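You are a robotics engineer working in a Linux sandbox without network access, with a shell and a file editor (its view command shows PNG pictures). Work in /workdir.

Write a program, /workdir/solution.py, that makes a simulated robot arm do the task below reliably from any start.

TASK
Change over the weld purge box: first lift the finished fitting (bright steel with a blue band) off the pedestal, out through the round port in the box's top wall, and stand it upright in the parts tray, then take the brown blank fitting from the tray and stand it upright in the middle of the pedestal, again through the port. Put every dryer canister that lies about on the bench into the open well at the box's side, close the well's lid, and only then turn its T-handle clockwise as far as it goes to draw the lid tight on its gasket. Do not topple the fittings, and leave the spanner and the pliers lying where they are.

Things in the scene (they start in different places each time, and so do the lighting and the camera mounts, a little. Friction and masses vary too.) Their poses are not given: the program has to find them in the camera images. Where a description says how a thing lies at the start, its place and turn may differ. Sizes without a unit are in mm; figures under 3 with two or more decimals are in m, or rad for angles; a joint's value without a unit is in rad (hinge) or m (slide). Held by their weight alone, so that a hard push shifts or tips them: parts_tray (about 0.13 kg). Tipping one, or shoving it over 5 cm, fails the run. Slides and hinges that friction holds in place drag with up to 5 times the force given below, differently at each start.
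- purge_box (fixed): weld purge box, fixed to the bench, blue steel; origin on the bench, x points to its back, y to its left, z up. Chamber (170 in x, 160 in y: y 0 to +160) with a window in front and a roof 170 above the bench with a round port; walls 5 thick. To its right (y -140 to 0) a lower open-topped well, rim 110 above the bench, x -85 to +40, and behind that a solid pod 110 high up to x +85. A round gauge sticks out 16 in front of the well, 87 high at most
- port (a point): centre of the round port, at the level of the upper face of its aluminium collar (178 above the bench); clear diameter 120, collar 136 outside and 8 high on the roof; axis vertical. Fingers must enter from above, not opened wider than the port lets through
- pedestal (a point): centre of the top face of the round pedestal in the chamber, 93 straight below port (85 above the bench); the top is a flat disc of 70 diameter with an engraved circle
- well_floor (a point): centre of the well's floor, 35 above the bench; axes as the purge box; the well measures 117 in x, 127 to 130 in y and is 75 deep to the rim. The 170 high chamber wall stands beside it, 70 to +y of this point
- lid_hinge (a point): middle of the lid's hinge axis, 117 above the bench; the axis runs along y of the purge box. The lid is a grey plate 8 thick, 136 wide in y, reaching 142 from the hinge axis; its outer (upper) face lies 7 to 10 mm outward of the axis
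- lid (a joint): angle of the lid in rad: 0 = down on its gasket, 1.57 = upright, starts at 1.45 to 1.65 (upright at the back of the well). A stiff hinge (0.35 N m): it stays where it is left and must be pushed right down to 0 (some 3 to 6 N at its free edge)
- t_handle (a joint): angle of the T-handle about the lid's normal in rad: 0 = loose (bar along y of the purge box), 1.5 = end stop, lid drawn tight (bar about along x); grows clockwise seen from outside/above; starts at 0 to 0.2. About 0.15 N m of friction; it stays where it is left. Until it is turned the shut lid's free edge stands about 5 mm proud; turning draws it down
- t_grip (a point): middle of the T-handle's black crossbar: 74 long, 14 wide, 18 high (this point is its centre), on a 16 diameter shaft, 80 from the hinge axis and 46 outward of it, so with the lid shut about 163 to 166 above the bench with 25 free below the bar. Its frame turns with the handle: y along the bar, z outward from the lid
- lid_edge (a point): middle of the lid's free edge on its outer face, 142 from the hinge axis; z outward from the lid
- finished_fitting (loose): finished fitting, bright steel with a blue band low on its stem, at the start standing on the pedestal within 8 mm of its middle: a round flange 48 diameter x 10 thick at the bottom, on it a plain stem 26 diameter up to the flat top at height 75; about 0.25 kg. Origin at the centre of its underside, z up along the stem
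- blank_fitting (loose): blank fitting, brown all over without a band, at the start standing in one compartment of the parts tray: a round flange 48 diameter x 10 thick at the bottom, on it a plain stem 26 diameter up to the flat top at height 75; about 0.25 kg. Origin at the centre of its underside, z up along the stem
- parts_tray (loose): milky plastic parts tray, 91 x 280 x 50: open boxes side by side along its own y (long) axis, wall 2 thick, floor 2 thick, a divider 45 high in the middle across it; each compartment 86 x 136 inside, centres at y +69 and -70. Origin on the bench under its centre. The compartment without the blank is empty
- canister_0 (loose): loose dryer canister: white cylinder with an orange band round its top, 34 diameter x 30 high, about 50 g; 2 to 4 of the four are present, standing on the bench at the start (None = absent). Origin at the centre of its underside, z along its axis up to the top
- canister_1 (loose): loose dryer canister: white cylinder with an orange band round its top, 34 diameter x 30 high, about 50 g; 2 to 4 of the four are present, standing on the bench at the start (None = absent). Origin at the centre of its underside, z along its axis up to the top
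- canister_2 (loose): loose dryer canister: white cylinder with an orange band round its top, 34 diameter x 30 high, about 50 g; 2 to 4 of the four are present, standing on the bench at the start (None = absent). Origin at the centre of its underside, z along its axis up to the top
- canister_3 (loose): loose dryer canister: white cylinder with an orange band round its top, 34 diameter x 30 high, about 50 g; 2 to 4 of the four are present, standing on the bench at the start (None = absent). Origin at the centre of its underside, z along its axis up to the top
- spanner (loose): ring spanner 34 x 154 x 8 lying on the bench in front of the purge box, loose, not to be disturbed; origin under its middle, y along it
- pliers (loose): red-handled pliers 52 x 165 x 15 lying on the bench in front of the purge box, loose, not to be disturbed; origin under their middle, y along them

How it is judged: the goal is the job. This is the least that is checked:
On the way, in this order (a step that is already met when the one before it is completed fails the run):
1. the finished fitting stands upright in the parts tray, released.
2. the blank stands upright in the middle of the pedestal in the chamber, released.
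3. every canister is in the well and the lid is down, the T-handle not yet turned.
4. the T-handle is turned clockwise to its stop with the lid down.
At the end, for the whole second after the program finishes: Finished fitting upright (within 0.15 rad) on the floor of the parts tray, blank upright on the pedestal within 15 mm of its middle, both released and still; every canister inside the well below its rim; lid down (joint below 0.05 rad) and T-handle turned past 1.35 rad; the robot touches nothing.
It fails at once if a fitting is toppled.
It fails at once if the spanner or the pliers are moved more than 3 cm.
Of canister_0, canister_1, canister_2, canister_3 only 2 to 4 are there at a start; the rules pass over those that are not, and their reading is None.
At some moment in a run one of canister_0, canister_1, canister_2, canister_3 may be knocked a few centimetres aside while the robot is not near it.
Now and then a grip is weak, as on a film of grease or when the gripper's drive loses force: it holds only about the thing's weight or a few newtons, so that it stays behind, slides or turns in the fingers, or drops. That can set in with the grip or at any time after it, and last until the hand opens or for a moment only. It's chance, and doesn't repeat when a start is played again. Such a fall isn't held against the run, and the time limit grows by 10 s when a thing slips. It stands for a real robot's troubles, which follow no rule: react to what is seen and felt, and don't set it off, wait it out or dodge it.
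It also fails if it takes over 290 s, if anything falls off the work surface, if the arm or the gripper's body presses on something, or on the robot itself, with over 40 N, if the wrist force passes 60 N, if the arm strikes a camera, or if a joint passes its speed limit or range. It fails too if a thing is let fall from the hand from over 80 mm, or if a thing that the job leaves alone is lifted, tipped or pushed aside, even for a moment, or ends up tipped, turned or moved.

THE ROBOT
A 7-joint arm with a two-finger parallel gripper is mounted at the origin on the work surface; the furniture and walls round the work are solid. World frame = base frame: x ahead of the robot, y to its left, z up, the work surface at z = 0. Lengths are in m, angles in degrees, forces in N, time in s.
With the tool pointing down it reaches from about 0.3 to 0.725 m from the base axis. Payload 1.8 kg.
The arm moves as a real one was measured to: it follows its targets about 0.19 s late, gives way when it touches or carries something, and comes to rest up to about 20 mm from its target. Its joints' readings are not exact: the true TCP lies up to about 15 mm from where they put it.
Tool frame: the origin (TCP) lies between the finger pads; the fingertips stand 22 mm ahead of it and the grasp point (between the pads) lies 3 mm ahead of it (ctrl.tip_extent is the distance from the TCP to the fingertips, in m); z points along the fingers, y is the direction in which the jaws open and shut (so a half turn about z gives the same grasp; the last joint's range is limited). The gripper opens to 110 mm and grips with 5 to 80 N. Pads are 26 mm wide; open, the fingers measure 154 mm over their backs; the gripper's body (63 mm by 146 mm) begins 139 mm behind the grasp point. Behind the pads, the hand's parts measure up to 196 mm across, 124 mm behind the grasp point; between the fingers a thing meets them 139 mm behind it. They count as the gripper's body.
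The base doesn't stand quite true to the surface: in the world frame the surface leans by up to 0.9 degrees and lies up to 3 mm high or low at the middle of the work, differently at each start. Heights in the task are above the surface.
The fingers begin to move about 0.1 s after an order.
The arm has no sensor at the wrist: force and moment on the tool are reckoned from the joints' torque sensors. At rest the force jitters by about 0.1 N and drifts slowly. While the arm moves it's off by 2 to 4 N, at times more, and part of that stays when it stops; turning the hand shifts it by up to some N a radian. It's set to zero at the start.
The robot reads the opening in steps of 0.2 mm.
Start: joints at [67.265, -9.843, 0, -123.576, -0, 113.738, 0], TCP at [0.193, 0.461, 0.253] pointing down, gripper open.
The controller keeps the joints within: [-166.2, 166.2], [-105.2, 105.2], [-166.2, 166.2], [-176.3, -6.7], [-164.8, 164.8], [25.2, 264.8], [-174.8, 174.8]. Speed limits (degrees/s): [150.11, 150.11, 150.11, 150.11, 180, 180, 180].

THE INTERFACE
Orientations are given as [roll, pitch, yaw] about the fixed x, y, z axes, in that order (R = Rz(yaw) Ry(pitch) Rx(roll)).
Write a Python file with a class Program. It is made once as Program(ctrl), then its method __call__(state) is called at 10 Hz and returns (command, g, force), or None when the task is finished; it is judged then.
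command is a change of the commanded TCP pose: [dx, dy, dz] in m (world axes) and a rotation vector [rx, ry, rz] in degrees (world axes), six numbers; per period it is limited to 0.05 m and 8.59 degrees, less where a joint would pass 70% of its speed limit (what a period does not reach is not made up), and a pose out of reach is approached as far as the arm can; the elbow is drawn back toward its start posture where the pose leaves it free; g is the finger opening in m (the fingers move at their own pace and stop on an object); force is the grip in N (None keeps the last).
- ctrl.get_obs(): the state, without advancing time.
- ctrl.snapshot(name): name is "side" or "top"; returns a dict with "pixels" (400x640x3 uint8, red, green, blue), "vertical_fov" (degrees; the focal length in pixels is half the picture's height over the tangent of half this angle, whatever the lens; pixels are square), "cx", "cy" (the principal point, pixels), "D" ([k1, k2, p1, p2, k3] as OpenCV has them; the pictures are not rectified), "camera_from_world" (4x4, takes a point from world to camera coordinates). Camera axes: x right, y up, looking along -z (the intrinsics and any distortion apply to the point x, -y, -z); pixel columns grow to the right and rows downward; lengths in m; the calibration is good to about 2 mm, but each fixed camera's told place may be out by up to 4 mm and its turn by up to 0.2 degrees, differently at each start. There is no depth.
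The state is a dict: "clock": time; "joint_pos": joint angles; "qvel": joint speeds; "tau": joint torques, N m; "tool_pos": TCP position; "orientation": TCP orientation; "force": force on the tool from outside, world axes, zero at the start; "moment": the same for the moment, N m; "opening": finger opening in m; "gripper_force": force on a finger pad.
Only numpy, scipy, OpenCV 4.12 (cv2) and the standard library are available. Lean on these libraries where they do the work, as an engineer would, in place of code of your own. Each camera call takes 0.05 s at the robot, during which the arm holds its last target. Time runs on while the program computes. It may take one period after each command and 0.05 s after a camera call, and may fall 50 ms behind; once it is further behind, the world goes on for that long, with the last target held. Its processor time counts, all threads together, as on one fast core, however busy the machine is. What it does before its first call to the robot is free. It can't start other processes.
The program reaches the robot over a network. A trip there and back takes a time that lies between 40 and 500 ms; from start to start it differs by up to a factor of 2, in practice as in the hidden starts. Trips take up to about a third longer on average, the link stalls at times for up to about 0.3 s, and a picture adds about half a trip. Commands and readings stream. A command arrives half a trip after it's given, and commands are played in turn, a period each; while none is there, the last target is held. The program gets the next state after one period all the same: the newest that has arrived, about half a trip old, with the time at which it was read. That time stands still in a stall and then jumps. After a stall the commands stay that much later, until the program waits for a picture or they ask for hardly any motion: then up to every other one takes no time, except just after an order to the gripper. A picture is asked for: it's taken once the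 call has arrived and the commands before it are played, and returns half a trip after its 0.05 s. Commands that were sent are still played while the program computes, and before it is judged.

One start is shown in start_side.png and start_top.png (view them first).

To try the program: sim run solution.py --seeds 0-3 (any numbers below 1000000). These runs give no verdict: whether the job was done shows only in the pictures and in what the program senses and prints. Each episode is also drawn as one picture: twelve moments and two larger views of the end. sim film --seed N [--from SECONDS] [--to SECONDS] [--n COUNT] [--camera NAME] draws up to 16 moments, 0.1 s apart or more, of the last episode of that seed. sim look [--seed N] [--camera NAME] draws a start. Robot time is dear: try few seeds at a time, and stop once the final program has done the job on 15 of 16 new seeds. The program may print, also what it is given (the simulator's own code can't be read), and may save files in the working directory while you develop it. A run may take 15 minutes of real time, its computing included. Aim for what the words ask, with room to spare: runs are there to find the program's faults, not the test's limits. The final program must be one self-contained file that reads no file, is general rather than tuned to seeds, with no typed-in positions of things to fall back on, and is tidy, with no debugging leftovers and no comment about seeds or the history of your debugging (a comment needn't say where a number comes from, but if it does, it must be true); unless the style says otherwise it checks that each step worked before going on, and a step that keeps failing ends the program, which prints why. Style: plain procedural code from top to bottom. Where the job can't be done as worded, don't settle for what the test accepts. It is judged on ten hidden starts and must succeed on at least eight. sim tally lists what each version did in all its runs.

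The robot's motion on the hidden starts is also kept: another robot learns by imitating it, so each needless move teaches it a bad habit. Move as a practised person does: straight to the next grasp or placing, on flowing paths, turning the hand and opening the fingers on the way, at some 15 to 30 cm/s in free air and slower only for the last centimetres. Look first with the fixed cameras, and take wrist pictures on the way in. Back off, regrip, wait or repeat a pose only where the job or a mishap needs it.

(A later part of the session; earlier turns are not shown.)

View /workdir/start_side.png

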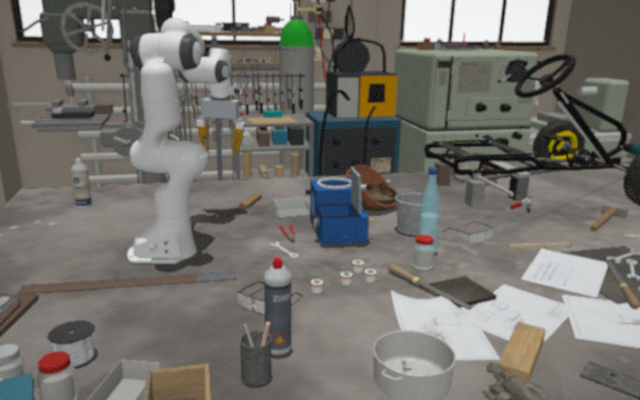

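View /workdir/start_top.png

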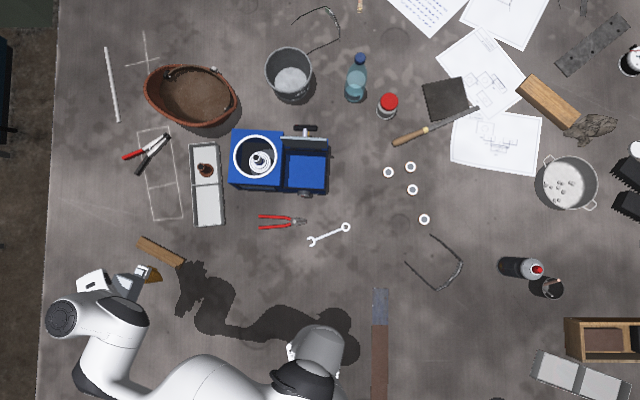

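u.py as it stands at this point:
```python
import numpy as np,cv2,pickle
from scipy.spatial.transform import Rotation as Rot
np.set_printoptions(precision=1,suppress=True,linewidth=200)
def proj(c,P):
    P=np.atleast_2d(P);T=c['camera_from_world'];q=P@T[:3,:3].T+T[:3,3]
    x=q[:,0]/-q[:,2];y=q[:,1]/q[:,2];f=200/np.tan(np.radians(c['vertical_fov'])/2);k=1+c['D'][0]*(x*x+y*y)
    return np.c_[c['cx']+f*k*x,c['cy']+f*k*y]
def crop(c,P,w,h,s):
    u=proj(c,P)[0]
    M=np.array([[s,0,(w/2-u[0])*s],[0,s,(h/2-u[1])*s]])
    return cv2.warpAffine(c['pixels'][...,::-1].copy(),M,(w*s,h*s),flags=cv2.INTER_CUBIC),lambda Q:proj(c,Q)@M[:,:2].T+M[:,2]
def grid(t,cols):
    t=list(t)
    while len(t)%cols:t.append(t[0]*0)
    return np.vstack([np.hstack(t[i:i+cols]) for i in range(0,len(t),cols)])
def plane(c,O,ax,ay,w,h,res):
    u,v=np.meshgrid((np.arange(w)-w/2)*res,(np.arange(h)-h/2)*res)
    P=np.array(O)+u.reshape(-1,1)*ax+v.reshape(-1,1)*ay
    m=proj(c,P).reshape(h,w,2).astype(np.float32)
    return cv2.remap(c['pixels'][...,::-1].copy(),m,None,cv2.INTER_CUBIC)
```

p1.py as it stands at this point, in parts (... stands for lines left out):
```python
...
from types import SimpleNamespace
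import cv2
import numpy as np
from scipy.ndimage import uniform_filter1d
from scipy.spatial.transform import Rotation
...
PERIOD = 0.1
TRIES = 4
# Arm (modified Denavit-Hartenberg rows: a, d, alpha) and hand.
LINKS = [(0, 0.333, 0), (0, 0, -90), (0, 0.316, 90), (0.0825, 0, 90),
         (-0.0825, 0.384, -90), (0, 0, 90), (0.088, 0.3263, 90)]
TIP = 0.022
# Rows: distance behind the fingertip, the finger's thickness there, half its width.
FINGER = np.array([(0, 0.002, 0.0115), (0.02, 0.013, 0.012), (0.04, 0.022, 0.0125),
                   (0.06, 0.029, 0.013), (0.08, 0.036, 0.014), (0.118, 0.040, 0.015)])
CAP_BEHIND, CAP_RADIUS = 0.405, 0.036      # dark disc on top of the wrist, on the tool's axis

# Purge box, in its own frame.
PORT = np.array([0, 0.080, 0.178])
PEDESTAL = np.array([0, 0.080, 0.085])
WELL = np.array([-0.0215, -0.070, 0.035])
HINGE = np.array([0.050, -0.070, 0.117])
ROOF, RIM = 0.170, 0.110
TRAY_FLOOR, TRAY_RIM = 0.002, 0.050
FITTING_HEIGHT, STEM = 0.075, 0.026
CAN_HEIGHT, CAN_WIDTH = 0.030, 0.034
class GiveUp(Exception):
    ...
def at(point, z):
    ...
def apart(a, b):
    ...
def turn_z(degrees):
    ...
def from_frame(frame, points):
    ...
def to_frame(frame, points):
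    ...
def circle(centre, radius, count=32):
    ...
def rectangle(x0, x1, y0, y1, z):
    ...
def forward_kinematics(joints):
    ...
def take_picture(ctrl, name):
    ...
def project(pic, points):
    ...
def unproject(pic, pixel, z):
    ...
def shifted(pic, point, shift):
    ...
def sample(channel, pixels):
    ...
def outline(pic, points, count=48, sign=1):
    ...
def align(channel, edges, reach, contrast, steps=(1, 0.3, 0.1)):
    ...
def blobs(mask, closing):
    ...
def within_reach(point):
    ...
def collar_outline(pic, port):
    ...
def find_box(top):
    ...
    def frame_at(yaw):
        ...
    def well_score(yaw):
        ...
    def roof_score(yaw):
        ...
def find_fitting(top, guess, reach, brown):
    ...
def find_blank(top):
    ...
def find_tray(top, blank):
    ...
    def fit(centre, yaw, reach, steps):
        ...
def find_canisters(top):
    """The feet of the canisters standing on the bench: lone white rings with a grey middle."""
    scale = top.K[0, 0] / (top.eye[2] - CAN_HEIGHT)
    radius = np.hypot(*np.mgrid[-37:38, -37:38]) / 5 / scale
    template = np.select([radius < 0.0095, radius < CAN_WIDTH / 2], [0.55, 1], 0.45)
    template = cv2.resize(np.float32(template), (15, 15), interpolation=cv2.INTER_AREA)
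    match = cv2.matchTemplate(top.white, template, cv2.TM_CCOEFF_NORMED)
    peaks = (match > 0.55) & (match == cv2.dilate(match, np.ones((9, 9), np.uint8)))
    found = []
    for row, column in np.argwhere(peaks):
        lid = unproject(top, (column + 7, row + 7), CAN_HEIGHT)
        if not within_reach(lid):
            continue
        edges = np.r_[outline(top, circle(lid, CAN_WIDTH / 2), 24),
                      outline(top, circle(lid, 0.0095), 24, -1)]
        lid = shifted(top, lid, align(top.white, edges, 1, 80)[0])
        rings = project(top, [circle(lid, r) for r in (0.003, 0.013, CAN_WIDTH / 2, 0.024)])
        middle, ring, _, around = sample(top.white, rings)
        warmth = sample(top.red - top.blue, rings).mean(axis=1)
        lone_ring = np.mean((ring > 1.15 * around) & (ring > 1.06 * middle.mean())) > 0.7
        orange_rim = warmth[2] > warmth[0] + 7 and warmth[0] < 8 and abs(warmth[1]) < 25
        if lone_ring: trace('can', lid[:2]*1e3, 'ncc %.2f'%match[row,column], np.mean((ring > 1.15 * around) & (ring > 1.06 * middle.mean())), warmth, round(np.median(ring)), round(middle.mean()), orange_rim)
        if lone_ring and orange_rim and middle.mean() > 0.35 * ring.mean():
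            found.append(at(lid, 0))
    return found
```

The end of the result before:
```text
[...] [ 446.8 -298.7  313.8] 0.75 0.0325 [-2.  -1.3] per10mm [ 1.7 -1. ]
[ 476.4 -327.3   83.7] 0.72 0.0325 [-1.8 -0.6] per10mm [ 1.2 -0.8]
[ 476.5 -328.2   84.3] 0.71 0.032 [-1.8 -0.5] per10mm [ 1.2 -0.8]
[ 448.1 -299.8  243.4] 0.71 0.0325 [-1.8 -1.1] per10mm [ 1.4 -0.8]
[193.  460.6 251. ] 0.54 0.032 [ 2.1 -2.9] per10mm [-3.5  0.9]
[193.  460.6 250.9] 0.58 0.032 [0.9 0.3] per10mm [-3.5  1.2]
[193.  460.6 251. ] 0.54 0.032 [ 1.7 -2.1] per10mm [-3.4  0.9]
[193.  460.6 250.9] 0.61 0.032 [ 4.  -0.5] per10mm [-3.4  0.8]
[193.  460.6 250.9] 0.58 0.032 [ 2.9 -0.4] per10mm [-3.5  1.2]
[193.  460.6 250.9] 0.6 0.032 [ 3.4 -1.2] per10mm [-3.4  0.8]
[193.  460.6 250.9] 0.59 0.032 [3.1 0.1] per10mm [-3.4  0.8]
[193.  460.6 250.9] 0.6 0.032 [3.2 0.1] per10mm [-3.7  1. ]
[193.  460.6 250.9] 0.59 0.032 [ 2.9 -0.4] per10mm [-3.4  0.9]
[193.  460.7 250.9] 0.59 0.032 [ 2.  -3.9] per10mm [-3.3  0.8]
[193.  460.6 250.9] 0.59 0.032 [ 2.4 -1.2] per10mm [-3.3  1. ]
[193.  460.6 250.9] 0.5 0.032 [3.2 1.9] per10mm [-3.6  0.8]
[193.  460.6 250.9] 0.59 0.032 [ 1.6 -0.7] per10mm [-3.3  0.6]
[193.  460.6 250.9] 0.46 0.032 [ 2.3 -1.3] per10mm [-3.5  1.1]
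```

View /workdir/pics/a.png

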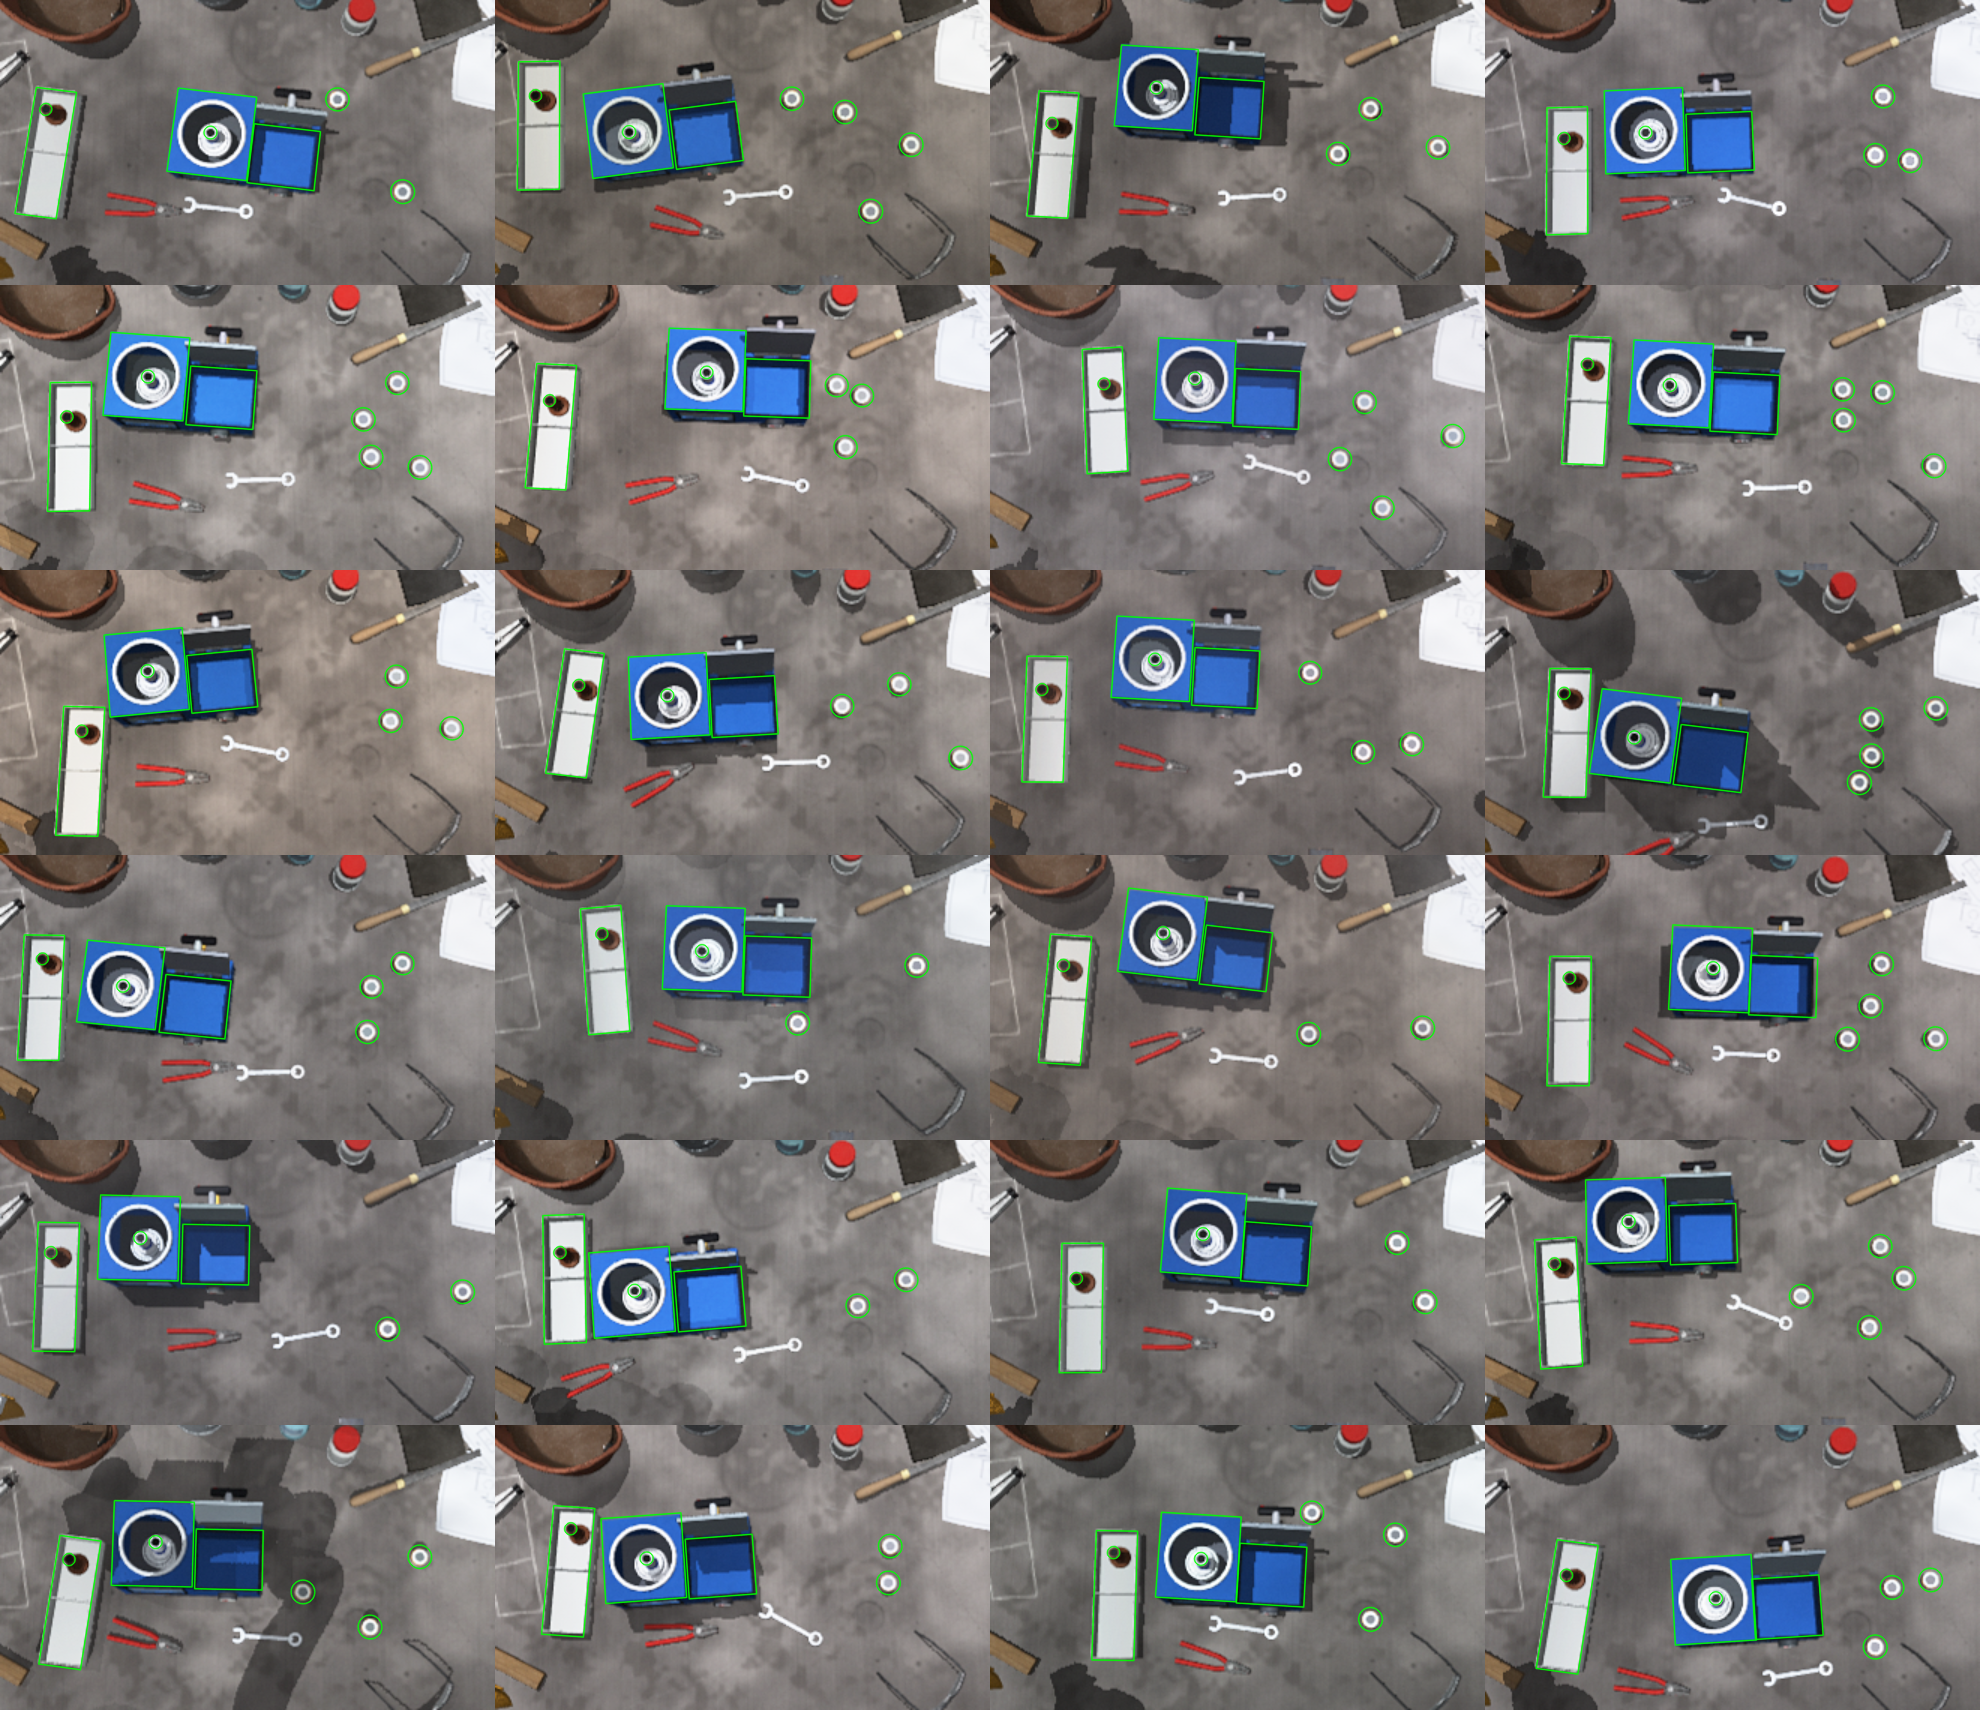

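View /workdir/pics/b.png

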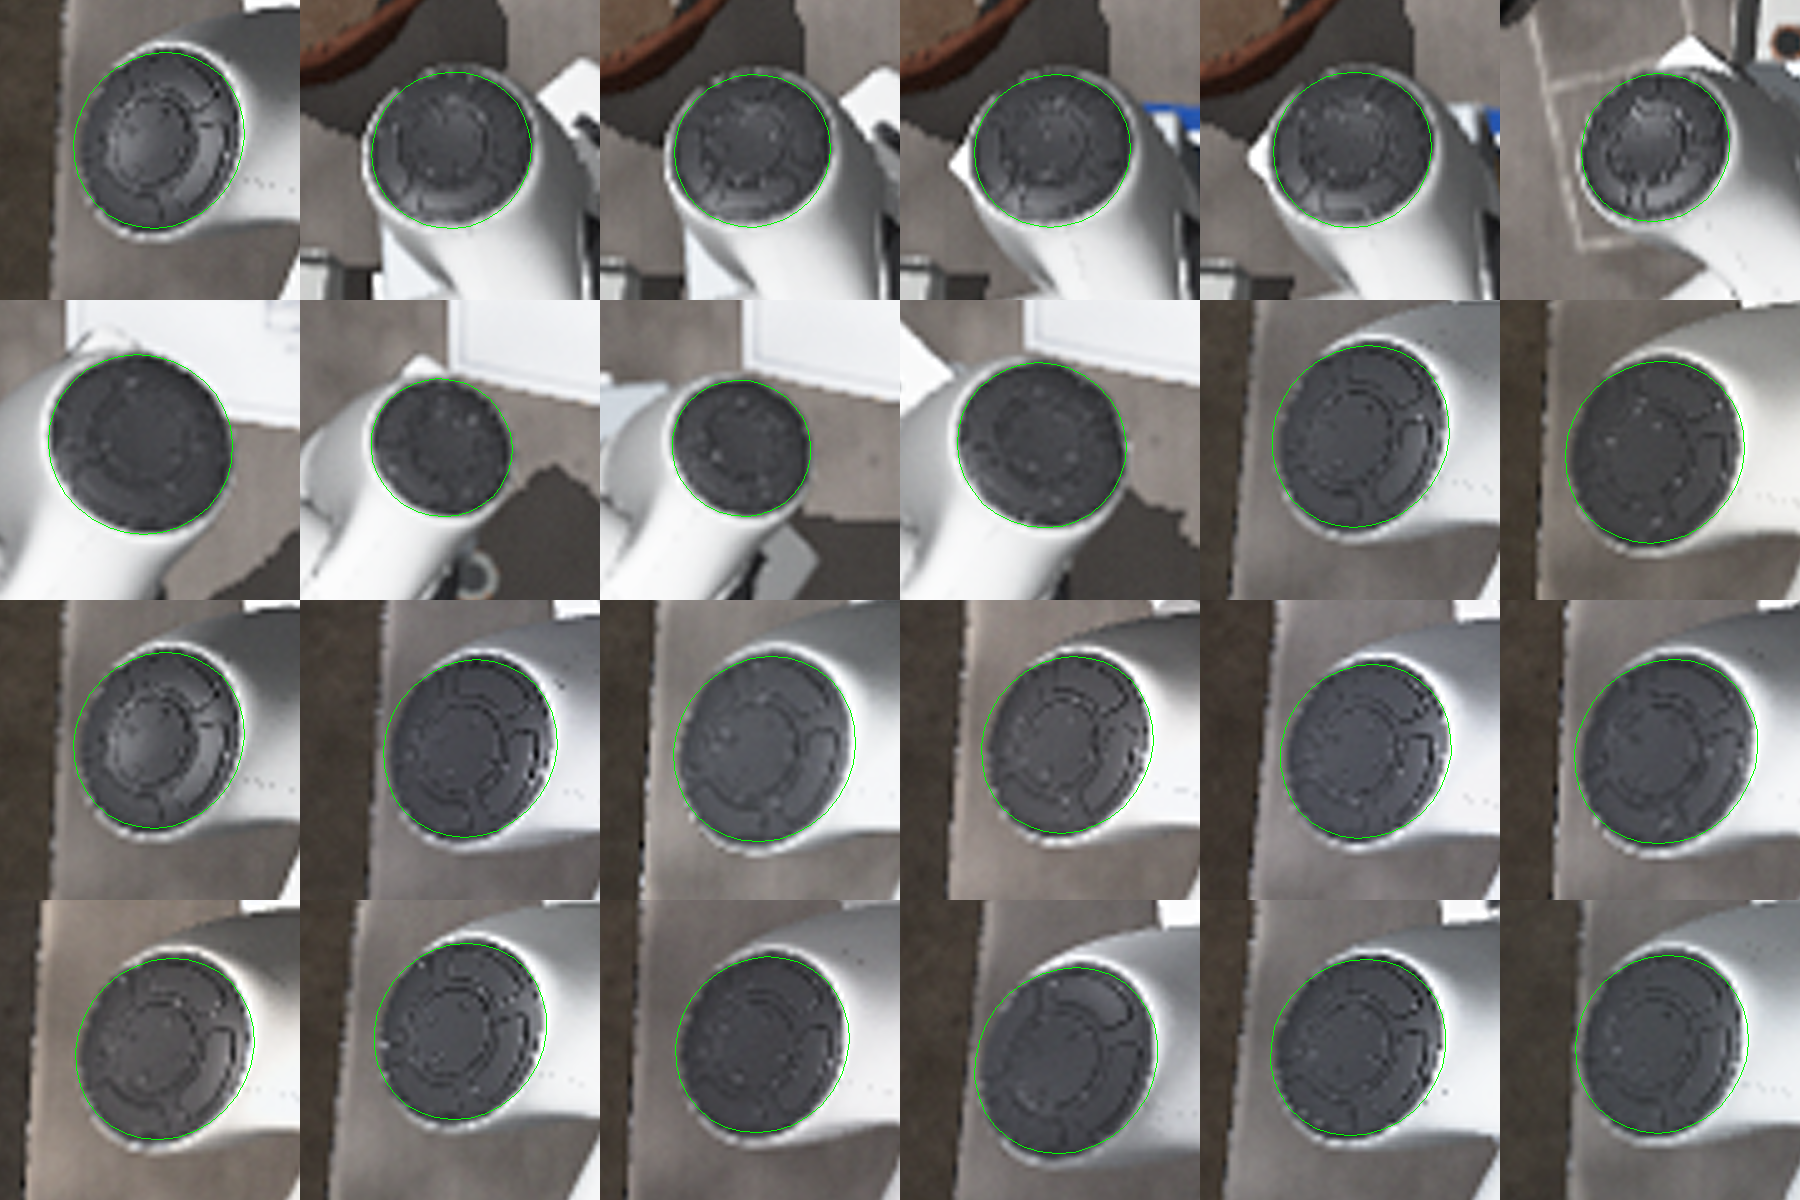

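```bash
cd /workdir; sed -i 's/CAP_BEHIND, CAP_RADIUS = 0.405, 0.036  /CAP_BEHIND, CAP_RADIUS = 0.3975, 0.0325/; /trace(.can.,/d; /trace(.tray/d; s/match > 0.55/match > 0.6/' p1.py
cat > p3.py <<'E'

# ---------------------------------------------------------------- motion
# A pose is (x, y, z) of the fingertips and (yaw, pitch, roll) away from pointing straight down.

FAST, BRISK, GENTLE, CREEP = 0.28, 0.18, 0.07, 0.03
TURN_RATE = 85.0
BLEND = 0.5
TRIM_GAIN = 0.2
TRIM_STEP = np.array([0.004] * 3 + [1.0] * 3)
TRIM_LIMIT = np.array([0.025] * 3 + [4.0] * 3)
BUMP_FORCE, TOUCH_FORCE = 14.0, 4.0


def pose_at(point, z, yaw, pitch=0.0):
    return np.array([point[0], point[1], z, yaw, pitch, 0.0])


def attitude(pose):
    return Rotation.from_euler("ZYX", pose[3:] + [0, 0, 180], degrees=True)


def sense(bot):
    """Work out the hand's pose, and how far the arm's own reading is off it."""
    joints = bot.state["joint_pos"]
    position, axes = forward_kinematics(joints + bot.errors[JOINTS])
    tip = to_bench(bot.errors, bot.top, position + TIP * axes[:, 2])
    bot.pose = np.r_[tip, Rotation.from_matrix(axes * [1, -1, -1]).as_euler("ZYX", degrees=True)]
    bot.misread = hand_point(0 * bot.errors, joints, TIP) - tip


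def tick(bot, goal, trim=True):
    """One period toward a pose. The trim takes up the arm's sag and friction in free air."""
    if trim:
        recent = np.array(bot.goals[-6:-1])
        error = np.clip(bot.pose, recent.min(axis=0), recent.max(axis=0)) - bot.pose
        bot.trim += TRIM_GAIN * np.clip(error, -TRIM_STEP, TRIM_STEP)
        bot.trim = np.clip(bot.trim, -TRIM_LIMIT, TRIM_LIMIT)
    bot.goals.append(goal)
    rotation = attitude(goal + bot.trim)
    position = (goal + bot.trim)[:3] + bot.misread - rotation.apply([0, 0, TIP])
    command = np.r_[position - bot.position, (rotation * bot.rotation.inv()).as_rotvec(degrees=True)]
    bot.position, bot.rotation = position, rotation
    yield command, bot.opening, bot.grip
    bot.forces.append(bot.state["force"])
    sense(bot)


def force_rise(bot):
    return bot.forces[-1] - np.median(bot.forces[-9:-2], axis=0)


def halt(bot):
    """Take the goal back to where the hand is."""
    bot.goals += [np.r_[bot.pose[:3], bot.goals[-1][3:]]] * 6


def blend(start, legs):
    """Poses, one per period, along legs of (pose, speed) with rounded corners and soft ends."""
    poses, times = [start], [0.0]
    for pose, speed in legs:
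        change = pose - poses[-1]
        times.append(times[-1] + max(np.linalg.norm(change[:3]) / speed,
                                     np.abs(change[3:]).max() / TURN_RATE, 1e-3))
        poses.append(pose)
    fine = np.arange(-BLEND / 2, times[-1] + BLEND / 2 + PERIOD, PERIOD / 5)
    path = np.array([np.interp(fine, times, values) for values in np.array(poses).T]).T
    return uniform_filter1d(path, round(5 * BLEND / PERIOD), axis=0, mode="nearest")[5::5]


def move(bot, legs, holding=None, touch_below=None, jaws=None, slack=0.003):
    """Follow legs of (pose, speed); returns "arrived", "touched", "bumped" or "lost".

    holding: width of the thing in the fingers. touch_below: height under which a light push from
    below ends the move. jaws: (height, opening), set once the fingertips are above that height.
    """
    path = blend(bot.goals[-1], legs)
    for count, goal in enumerate(list(path) + [path[-1]] * 12):
        if count >= len(path) and np.abs(bot.pose - goal)[:3].max() < slack:
            break
        if jaws and bot.pose[2] > jaws[0]:
            bot.opening = jaws[1]
        yield from tick(bot, goal)
        rise = force_rise(bot)
        if holding and bot.state["opening"] < 0.5 * holding:
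            return "lost"
        if touch_below and bot.pose[2] < touch_below and apart(bot.pose, path[-1]) < 0.015:
            if rise[2] > TOUCH_FORCE:
                bot.goals += [np.r_[goal[:2], bot.pose[2], goal[3:]]] * 6
                return "touched"
        if np.linalg.norm(rise) > BUMP_FORCE:
            halt(bot)
            return "bumped"
    return "arrived"


def set_jaws(bot, opening, grip):
    """Open or close the fingers, wait until they stand, and return their opening."""
    bot.opening, bot.grip = opening, grip
    first = bot.state
    for _ in range(15):
        last = bot.state
        yield from tick(bot, bot.goals[-1], trim=False)
        now = bot.state
        begun = abs(now["opening"] - first["opening"]) > 0.002
        stopped = now["clock"] > last["clock"] + 0.05 and abs(now["opening"] - last["opening"]) < 0.001
        if abs(now["opening"] - opening) < 0.002 or (begun and stopped):
            break
    return bot.state["opening"]


def calibrate_here(bot, fingers=True):
    """Sight the standing hand, without moving it; returns the top picture."""
    top = take_picture(bot.ctrl, "top")
    bot.state = bot.ctrl.get_obs()
    sense(bot)
    before = bot.misread
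    sight_wrist(bot, top)
    if fingers:
        side = take_picture(bot.ctrl, "side")
        bot.state = bot.ctrl.get_obs()
        sight_fingers(bot, side)
    sense(bot)
    trace(' correction', (before - bot.misread) * 1e3, 'total', bot.misread * 1e3)
    bot.goals += [bot.goals[-1] + np.r_[before - bot.misread, 0, 0, 0]] * 6
    return top


def stand_back_and_look(bot, side):
    """Take the arm to the box's left (+1) or right (-1), out of the top camera's way."""
    here = bot.goals[-1]
    lookout = pose_at(from_frame(bot.box, [-0.13, 0.2 * side, 0]), 0.28, here[3])
    up = pose_at(here, max(here[2], 0.24), here[3], here[4])
    if (yield from move(bot, [(up, BRISK), (lookout, FAST)], slack=0.02)) != "arrived":
        raise GiveUp("the hand is caught on something")
    return take_picture(bot.ctrl, "top")


# ---------------------------------------------------------------- step 0: survey

def survey(bot):
    """Find everything in the first pictures, and start the calibration and the motion."""
    bot.top, side = take_picture(bot.ctrl, "top"), take_picture(bot.ctrl, "side")
    bot.state = bot.ctrl.get_obs()
    bot.box = find_box(bot.top)
    finished = find_fitting(bot.top, from_frame(bot.box, PEDESTAL), 5, False)
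    if finished is None:
        raise GiveUp("the finished fitting is not in sight")
    blank = find_blank(bot.top)
    bot.tray = find_tray(bot.top, blank)
    canisters = find_canisters(bot.top)
    trace('box', bot.box * [1e3, 1e3, 1], 'fin', to_frame(bot.box, finished) * 1e3, 'cans', [to_frame(bot.box, c)[:2] * 1e3 for c in canisters])

    bot.errors, bot.covariance = 0 * ERROR_SPREAD, np.diag(ERROR_SPREAD ** 2)
    port = from_frame(bot.box, PORT - [0, 0, 0.004])
    sight_landmark(bot, side, port, np.r_[
        outline(side, np.r_[circle(port + [0, 0, 0.004], 0.068), circle(port - [0, 0, 0.004], 0.068)])])
    for canister in canisters:
        body = np.r_[circle(canister, CAN_WIDTH / 2), circle(at(canister, CAN_HEIGHT), CAN_WIDTH / 2)]
        edges = outline(side, body)
        sight_landmark(bot, side, at(canister, CAN_HEIGHT), edges[edges[:, 3] < 0.3])
    sight_wrist(bot, bot.top)
    sight_fingers(bot, side)

    sense(bot)
    bot.position = bot.state["tool_pos"]
    bot.rotation = Rotation.from_euler("xyz", bot.state["orientation"], degrees=True)
    bot.goals, bot.forces, bot.trim = [bot.pose] * 6, [bot.state["force"]] * 9, np.zeros(6)
    bot.opening, bot.grip = STEM_OPEN, STEM_GRIP
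    return finished, blank, canisters


# ---------------------------------------------------------------- steps 1 and 2: the fittings

STEM_OPEN, STEM_GRIP = 0.047, 45.0
STEM_HOLD = 0.042                       # the fingertips' height above a held fitting's foot
OVER_PORT = PORT[2] + 0.035


def in_chamber(bot, point):
    return apart(point, from_frame(bot.box, PORT)) < 0.06


def travel_height(bot, start, end):
    """The height at which the empty hand clears what stands between two places."""
    x, y, _ = to_frame(bot.box, np.linspace(start[:3], end[:3], 30)).T
    over_box = np.any((np.abs(x) < 0.15) & (y > -0.175) & (y < 0.195))
    return PORT[2] + 0.055 if over_box else FITTING_HEIGHT + 0.055


def approach_port(bot, yaw):
    """Come in over the port, where both cameras see the hand next to the box."""
    port = from_frame(bot.box, PORT)
    if (yield from move(bot, [(pose_at(port, OVER_PORT, yaw), FAST)], slack=0.005)) != "arrived":
        raise GiveUp("the way to the port is blocked")
    calibrate_here(bot)


def grasp_fitting(bot, foot, yaw):
    here, aim = bot.goals[-1], foot
    if in_chamber(bot, foot):
        # Share the fitting's offset between the room inside the jaws and the room in the port.
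        jaw_axis = turn_z(yaw)[:, 1]
        aim = foot + 0.4 * jaw_axis * (jaw_axis @ (from_frame(bot.box, PORT) - foot))
    legs = [(pose_at(aim, foot[2] + FITTING_HEIGHT + 0.025, yaw), BRISK),
            (pose_at(aim, foot[2] + STEM_HOLD, yaw), GENTLE)]
    if apart(here, aim) > 0.03:
        height = max(travel_height(bot, here, aim), foot[2] + FITTING_HEIGHT + 0.05, here[2])
        legs = [(pose_at(here, height, here[3]), BRISK), (pose_at(aim, height, yaw), FAST)] + legs
    bot.opening = STEM_OPEN
    if (yield from move(bot, legs, touch_below=foot[2] + FITTING_HEIGHT + 0.01)) != "arrived":
        return False
    width = yield from set_jaws(bot, 0, STEM_GRIP)
    trace('grasp', round(width, 4), bot.state['gripper_force'], (bot.pose - legs[-1][0]) * [1e3, 1e3, 1e3, 1, 1, 1])
    return abs(width - STEM) < 0.005


def carry_fitting(bot, target, yaw):
    """Carry the held fitting over the collar and lower it until it is felt to stand."""
    here, height, stand = bot.goals[-1], PORT[2] + STEM_HOLD + 0.055, target[2] + STEM_HOLD
    legs = [(pose_at(here, max(height, here[2] + 0.05), here[3]), BRISK),
            (pose_at(target, height, yaw), FAST),
            (pose_at(target, stand + 0.045, yaw), BRISK),
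            (pose_at(target, stand + 0.012, yaw), GENTLE),
            (pose_at(target, stand - 0.02, yaw), CREEP)]
    outcome = yield from move(bot, legs, holding=STEM, touch_below=stand + 0.04)
    trace('carry', outcome, (bot.pose[:3] - at(target, stand)) * 1e3, bot.pose[3:])
    return outcome


def refind_fitting(bot, top, places, brown):
    """Look for a fitting near the given places, on whatever it would stand on there."""
    for reach in (6, 20):
        for place in places:
            x, y, _ = to_frame(bot.box, at(place, 0))
            on_box = abs(x) < 0.085 and 0 < y < 0.160
            level = PEDESTAL[2] if in_chamber(bot, place) else ROOF if on_box else TRAY_FLOOR
            foot = find_fitting(top, at(place, level), reach, brown)
            if foot is not None:
                return foot
    return None


def transfer_fitting(bot, name, foot, target, tolerance, yaw):
    for _ in range(TRIES):
        if (yield from grasp_fitting(bot, foot, yaw)):
            outcome = yield from carry_fitting(bot, target, yaw)
            if outcome == "bumped":
                outcome = yield from carry_fitting(bot, target, yaw)
            if outcome == "touched":
                yield from set_jaws(bot, STEM_OPEN, STEM_GRIP)
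                return
            if outcome != "lost":
                raise GiveUp(f"the {name} fitting cannot be set down")
        print(f"The {name} fitting is not in the fingers; looking for it.")
        last_held = bot.pose
        yield from set_jaws(bot, STEM_OPEN, STEM_GRIP)
        top = yield from stand_back_and_look(bot, -1)
        foot = refind_fitting(bot, top, [last_held, foot, target], name == "blank")
        if foot is None:
            raise GiveUp(f"the {name} fitting is not to be seen standing anywhere")
        if apart(foot, target) < tolerance:
            return
    raise GiveUp(f"the {name} fitting keeps slipping from the fingers")


# ---------------------------------------------------------------- step 3: canisters and lid

CAN_OPEN, CAN_GRIP = 0.060, 25.0
CAN_HOLD = 0.010                        # the fingertips' height above a held canister's foot
# The fingers leave room for one row along the well: two on the floor, and one on each of those.
WELL_PLACES = [(-0.009, -0.073, 0), (-0.052, -0.073, 0)]
# The box as columns (x0, x1, y0, y1, top): chamber, well and pod, gauge, open lid, its handle.
BOX_COLUMNS = np.array([(-0.085, 0.085, 0, 0.160, 0.178), (-0.085, 0.085, -0.140, 0, 0.120),
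                        (-0.101, 0.110, -0.100, -0.040, 0.087), (0.028, 0.074, -0.138, 0, 0.260),
                        (0.070, 0.114, -0.108, -0.032, 0.215)])


def hand_hull():
    """Points on the hand, opened for a canister, in the tool's axes from the fingertips."""
    sections = [(behind, half_width, CAN_OPEN / 2 + thickness) for behind, thickness, half_width in FINGER]
    sections += [(0.143, 0.016, CAN_OPEN / 2 + 0.043), (0.158, 0.032, 0.073), (0.23, 0.032, 0.073)]
    points = [(i * x, j * y, -behind) for behind, x, y in sections
              for i in (-1, 0, 1) for j in np.linspace(-1, 1, 9)]
    return np.r_[points, circle(np.array([0, 0, -0.232]), 0.046)]


def clearance(bot, pose, others):
    points = pose[:3] + attitude(pose).apply(hand_hull())
    x, y, z = to_frame(bot.box, points).T[:, :, None]
    x0, x1, y0, y1, top = BOX_COLUMNS.T
    gaps = [np.max([x0 - x, x - x1, y0 - y, y - y1, z - top], axis=0).min()]
    low = points[points[:, 2] < CAN_HEIGHT + 0.008]
    return min(gaps + [apart(low.T, other).min() - CAN_WIDTH / 2 for other in others])


def canister_grasp(bot, canister, others, yaws):
    """The grasp with room round the hand that needs the least turning on the way to the well."""
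    def merit(pose):
        effort = abs(pose[3] - bot.box[2]) + 0.3 * abs(pose[3] - bot.pose[3]) + 8 * abs(pose[4])
        return min(clearance(bot, pose, others), 0.022) - 4e-5 * effort

    return max((pose_at(canister, CAN_HOLD, yaw, pitch) for yaw in yaws for pitch in (0, -10)), key=merit)


def clear_of_box(bot, place):
    """The point between the well and a place on the bench from which the hand can head down."""
    x, y, _ = to_frame(bot.box, at(place, 0))
    return from_frame(bot.box, [min(x, -0.035) if y > -0.24 else -0.035, max(y, -0.24), 0])


def grasp_canister(bot, grasp):
    here = bot.goals[-1]
    from_well = apart(here, from_frame(bot.box, WELL)) < 0.06
    height = RIM + 0.055 if from_well else max(here[2], PORT[2] + 0.055)
    legs = [(pose_at(here, height, here[3], here[4]), BRISK)]
    if not from_well:
        past_lid = from_frame(bot.box, [-0.06, -0.04, 0])
        legs.append((pose_at(past_lid, height, here[3] + 0.35 * (grasp[3] - here[3])), FAST))
    legs += [(pose_at(clear_of_box(bot, grasp), RIM + 0.06, *grasp[3:5]), FAST),
             (pose_at(grasp, rise_over(bot, grasp), *grasp[3:5]), FAST),
             (pose_at(grasp, CAN_HEIGHT + 0.02, *grasp[3:5]), BRISK), (grasp, GENTLE)]
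    outcome = yield from move(bot, legs, touch_below=CAN_HEIGHT + 0.012, jaws=(height - 0.025, CAN_OPEN))
    trace('can approach', outcome, (bot.pose - grasp) * [1e3, 1e3, 1e3, 1, 1, 1], grasp[3:5])
    if outcome == "bumped" or bot.pose[2] > CAN_HEIGHT - 0.01:
        return False
    width = yield from set_jaws(bot, 0, CAN_GRIP)
    trace('grasp', round(width, 4), bot.state['gripper_force'])
    return 0.026 < width < 0.040


def rise_over(bot, place):
    """The height up to which the hand moves plumb over a place on the bench."""
    return 0.085 if to_frame(bot.box, at(place, 0))[1] < -0.29 else RIM + 0.05


def carry_canister(bot, place, layer):
    """Carry the held canister into the well and lower it until it is felt to stand."""
    here, target = bot.goals[-1], from_frame(bot.box, place)
    turned = (bot.box[2], here[4])
    stand = WELL[2] + CAN_HOLD
    legs = [(pose_at(here, rise_over(bot, here), *here[3:5]), BRISK),
            (pose_at(clear_of_box(bot, here), RIM + 0.06, *here[3:5]), FAST),
            (pose_at(target, RIM + 0.06, *turned), FAST),
            (pose_at(target, stand + layer * CAN_HEIGHT + 0.014, *turned), 0.12),
            (pose_at(target, stand - 0.015, *turned), CREEP)]
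    outcome = yield from move(bot, legs, holding=CAN_WIDTH, touch_below=stand + layer * CAN_HEIGHT + 0.02)
    trace('can carry', outcome, (bot.pose[:3] - at(target, stand)) * 1e3, bot.pose[3:])
    return outcome


def stow_canisters(bot, waiting):
    stowed = mishaps = 0
    total = len(waiting)
    while True:
        seen = [c for c in find_canisters(calibrate_here(bot, False)) if not over_box(bot, c)]
        hidden = [c for c in waiting if all(apart(c, other) > 0.012 for other in seen)]
        hidden.sort(key=lambda c: apart(c, bot.pose))
        waiting = seen + hidden[:max(len(waiting) - len(seen), 0)]
        if not waiting:
            return
        canister = waiting.pop(0)
        grasp = canister_grasp(bot, canister, waiting, bot.box[2] + np.arange(-90, 91, 15))
        if (yield from grasp_canister(bot, grasp)):
            calibrate_here(bot)
            outcome = yield from carry_canister(bot, WELL_PLACES[stowed % 2], stowed // 2)
            if outcome == "touched":
                yield from set_jaws(bot, CAN_WIDTH + 0.008, CAN_GRIP)
                stowed += 1
                continue
        raise GiveUp("canister")


def over_box(bot, point):
    x, y, _ = to_frame(bot.box, point[:3])
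    return abs(x) < 0.085 and -0.140 < y < 0.160


LID_PUSH, LID_FACE = 0.125, 0.009       # where the fingertips push: from the hinge, and outward


def close_lid(bot):
    """Reach behind the upright lid with shut fingers and push it round its hinge onto the gasket."""
    yaw = bot.box[2] + 90

    def on_lid(angle, outward=LID_FACE):
        c, s = np.cos(angle), np.sin(angle)
        point = from_frame(bot.box, HINGE + [outward * s - LID_PUSH * c, 0, outward * c + LID_PUSH * s])
        return pose_at(point, point[2], yaw)

    here, behind, shut = bot.goals[-1], on_lid(np.pi / 2, 0.042), on_lid(0)
    front = from_frame(bot.box, HINGE - [0.06, 0, 0])
    legs = [(pose_at(here, max(here[2], ROOF), here[3], here[4]), BRISK),
            (pose_at(front, 0.29, (here[3] + yaw) / 2), BRISK),
            (pose_at(behind, 0.29, yaw), BRISK), (behind, 0.12)]
    if (yield from move(bot, legs, jaws=(RIM + 0.01, 0), slack=0.012)) != "arrived":
        raise GiveUp("the fingers cannot get behind the lid")

    free, drag = bot.forces[-1], 0.0
    arc = [(on_lid(angle), 0.11) for angle in np.linspace(1.5, 0.1, 15)] + [(on_lid(-0.3), CREEP)]
    for goal in blend(behind, arc):
        yield from tick(bot, goal, trim=False)
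        push = np.linalg.norm(bot.forces[-1] - free)
        if bot.pose[2] > shut[2] + 0.015:
            drag = push
        if push > min(drag + 10, 42):
            break
    trace('lid', (bot.pose - shut)[:3] * 1e3, drag, push)
    halt(bot)
    return bot.pose[2] < shut[2] + 0.010


# ---------------------------------------------------------------- step 4: the T-handle

def turn_handle(bot):
    bar = from_frame(bot.box, HINGE + [-0.080, 0, 0.047])
    here, yaw = bot.goals[-1], bot.box[2] + 90 - 5
    legs = [(pose_at(here, bar[2] + 0.045, yaw), BRISK), (pose_at(bar, bar[2] + 0.045, yaw), BRISK),
            (pose_at(bar, bar[2] - 0.02, yaw), GENTLE)]
    outcome = yield from move(bot, legs, jaws=(bar[2] + 0.005, 0.045))
    width = yield from set_jaws(bot, 0, 60)
    trace('bar', outcome, width)
    for goal in blend(bot.goals[-1], [(pose_at(bar, bar[2] - 0.022, bot.box[2] - 4), BRISK)]):
        yield from tick(bot, goal, trim=False)
    for _ in range(6):
        yield from tick(bot, goal, trim=False)
    trace('turned', np.radians(bot.box[2] + 90 - bot.pose[3]))
    bot.goals += [np.r_[goal[:3], bot.pose[3], 0, 0]] * 6
    yield from set_jaws(bot, 0.036, 60)
    yield from stand_back_and_look(bot, -1)


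# ---------------------------------------------------------------- the job

def change_over(bot):
    finished, blank, canisters = survey(bot)
    pedestal = from_frame(bot.box, PEDESTAL)
    compartment = from_frame(bot.tray, [-0.070, 0, TRAY_FLOOR])
    yaw = (bot.tray[2] + 90) % 180          # jaws along the tray

    yield from approach_port(bot, yaw)
    yield from transfer_fitting(bot, "finished", finished, compartment, 0.04, yaw)
    calibrate_here(bot)
    yield from transfer_fitting(bot, "blank", blank, pedestal, 0.008, yaw)
    yield from stow_canisters(bot, canisters)
    yield from close_lid(bot)
    yield from turn_handle(bot)


class Program:
    def __init__(self, ctrl):
        self.bot = SimpleNamespace(ctrl=ctrl)
        self.job = change_over(self.bot)

    def __call__(self, state):
        self.bot.state = state
        try:
            return next(self.job, None)
        except GiveUp as reason:
            print(f"Stopped: {reason}.")
            return None
E
cat > dbg.py <<'E'

import pickle, traceback
np.set_printoptions(precision=1,suppress=True,linewidth=200)
_R={'log':[],'pics':[],'txt':[],'t':0}
def trace(*a): _R['txt'].append('%.1f '%_R['t']+' '.join(map(str,a)))
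_print=print
def print(*a): trace('PRINT',*a); _print('%.1f'%_R['t'],*a)
class _C:
    def __init__(s,c): s.c=c
    def get_obs(s): return s.c.get_obs()
    def snapshot(s,n):
        d=s.c.snapshot(n); _R['pics'].append((_R['t'],n,d,s.c.get_obs())); return d
_P=Program
class Program(_P):
    def __init__(s,c): _P.__init__(s,_C(c))
    def __call__(s,st):
        _R['t']=st['clock']; b=s.bot
        try: r=_P.__call__(s,st)
        except Exception: print(traceback.format_exc()); r=None
        if r is None:
            b.ctrl.snapshot('side'); b.ctrl.snapshot('top'); _R['box']=b.box; _R['tray']=b.tray; _R['err']=b.errors
            k=int(_R['pics'][0][2]['pixels'].sum()); _print('ID',k)
            pickle.dump(_R,open('data/id%d.pkl'%k,'wb'))
        else: _R['log'].append((st,b.pose,b.goals[-1],b.trim.copy(),b.opening))
        return r
E
cat > go.sh <<'E'
#!/bin/bash
cat p1.py p2.py p3.py $2 dbg.py > dev.py
sim run dev.py --seeds $1 > last.txt; cat last.txt >> all.txt; grep -v -e ' ID ' -e printed: last.txt | sed 's/(forces smoothed.*limit)//'
python3 - <<'P'
import re,os
for s,k in re.findall(r'seed (\d+):(?:(?!\nseed).)*?ID (\d+)',open('last.txt').read(),re.S): os.rename(f'data/id{k}.pkl',f'data/r{s}.pkl')
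P
E
cat > sh.py <<'E'
import sys
from u import *
R=pickle.load(open(f'data/r{sys.argv[1]}.pkl','rb'))
if len(sys.argv)==2: print('\n'.join(R['txt']))
else:
    k=np.array([1e3]*3+[1]*3)
    for st,p,g,tr,o in R['log'][::int(sys.argv[4]) if len(sys.argv)>4 else 1]:
        if float(sys.argv[2])<=st['clock']<=float(sys.argv[3]): print('%.2f'%st['clock'],(p*k)[:4],'e',(p-g)*k,'tr',(tr*k)[:3],'F',st['force'],'Mz %.2f o %.1f g %.1f'%(st['moment'][2],st['opening']*1e3,st['gripper_force']))
E
chmod +x go.sh; time ./go.sh 2; python3 sh.py 2
```

```text
seed 2: ran (39.32 s, 0.12 s of it while the program computed)
  peaks : {'wrist_N': 13.14, 'joint_speed': 0.27}
    37.5 Stopped: canister.
seed 2 drawn, picture: /workdir/pics/film_16_2.png
1 run
0.0 fitting False 0.7091233
0.0 fitting True 0.51301014
0.0 box [593.8  64.5  -5.4] fin [ 1.8 82.  85. ] cans [array([   9.2, -383.2]), array([ -68.5, -536.9]), array([ -97.1, -315.5])]
0.0  landmark [-1.5 -2.4] 0.56
0.0    learn [-1.5 -2.4] 4.4
0.0  landmark [-1.2 -1.6] 0.41
0.0    learn [0.3 0.4] 0.2
0.0  landmark [-1.1 -0.8] 0.37
0.0    learn [0.1 0.5] 0.5
0.0  landmark [-1.6 -1.5] 0.44
0.0    learn [-0.4 -0. ] 0.7
0.0  hand top -0.3975 raw [-0.9 -1.4] 0.54
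0.0    learn [-1.3 -0.7] 0.7
0.0  hand side -0.02 raw [-2.5 -1.9] 0.5
0.0    learn [-1.9  0. ] 4.1
3.0  hand top -0.3975 raw [ 0.3 -0.1] 0.59
3.0    learn [0.8 0.6] 0.8
3.0  hand side -0.02 raw [-2.5 -0.3] 0.59
3.0    learn [-0.6  1.5] 4.3
3.0  correction [-2.9 -2.3 -2.8] total [ 2.5 -1.9  5.3]
5.4 grasp 0.0228 45.001257013391296 [ 1.2  2.8  1.1  0.3 -0.7  0.1]
9.8 carry touched [0.8 1.  1.8] [84.7 -0.  -0.1]
10.3  hand top -0.3975 raw [-0.2 -1.1] 0.68
10.3    learn [-0.3 -0.5] 0.8
10.3  hand side -0.02 raw [-2.5 -0.7] 0.56
10.3    learn [-0.4  0.3] 0.7
10.3  correction [-0.1  0.2 -0.1] total [ 2.7 -1.1  6.4]
14.8 grasp 0.0229 44.95253256158321 [-0.1  0.5 -0.5  0.1 -0.1 -0. ]
19.2 carry touched [-5.5  1.7  2.3] [85.7 -0.4 -0.4]
19.7  hand top -0.3975 raw [-0.3 -0.7] 0.61
19.7    learn [-0.6 -0.5] 1.5
19.7  correction [0.2 0.5 0. ] total [ 3.  -2.6  5.6]
24.0 can approach arrived [-0.5  1.2  2.7 -0.1 -0.1  0.5] [-5.4  0. ]
24.5 grasp 0.0287 24.999895803630352
24.5  hand top -0.3975 raw [-0.8 -0.9] 0.75
24.5    learn [-0.4 -1.4] 4.0
24.5  hand side -0.02 raw [-2.6  0.2] 0.33
24.5    learn [-0.2  1.4] 4.3
24.5  correction [ 0.6 -0.4 -1.4] total [ 2.9 -4.5  4.2]
28.4 can carry touched [ 0.1 -0.6  3.2] [-5.9 -0.2 -0.1]
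28.8  hand top -0.3975 raw [-0.5 -0.7] 0.68
28.8    learn [-0.4 -0.2] 0.6
28.8  correction [ 0.   0.2 -0. ] total [ 3.3 -2.6  5.6]
33.2 can approach arrived [-2.3  2.7  1.3  0.2 -0.7  0.2] [-5.4  0. ]
33.8 grasp 0.0284 25.000030249357224
33.8  hand top -0.3975 raw [-1.  -1.1] 0.72
33.8    learn [-0.1 -0.9] 2.0
33.8  hand side -0.02 raw [-1.6  1.2] 0.31
33.8    learn [0.7 1.9] 10.2
33.8  correction [ 1.  -1.1 -1.7] total [ 1.  -4.9  4.9]
37.5 can carry bumped [-10.1   1.2  74.2] [-5.7  0.3 -0.8]
37.5 PRINT Stopped: canister.

real	1m36.031s
user	0m0.055s
sys	0m0.050s
```

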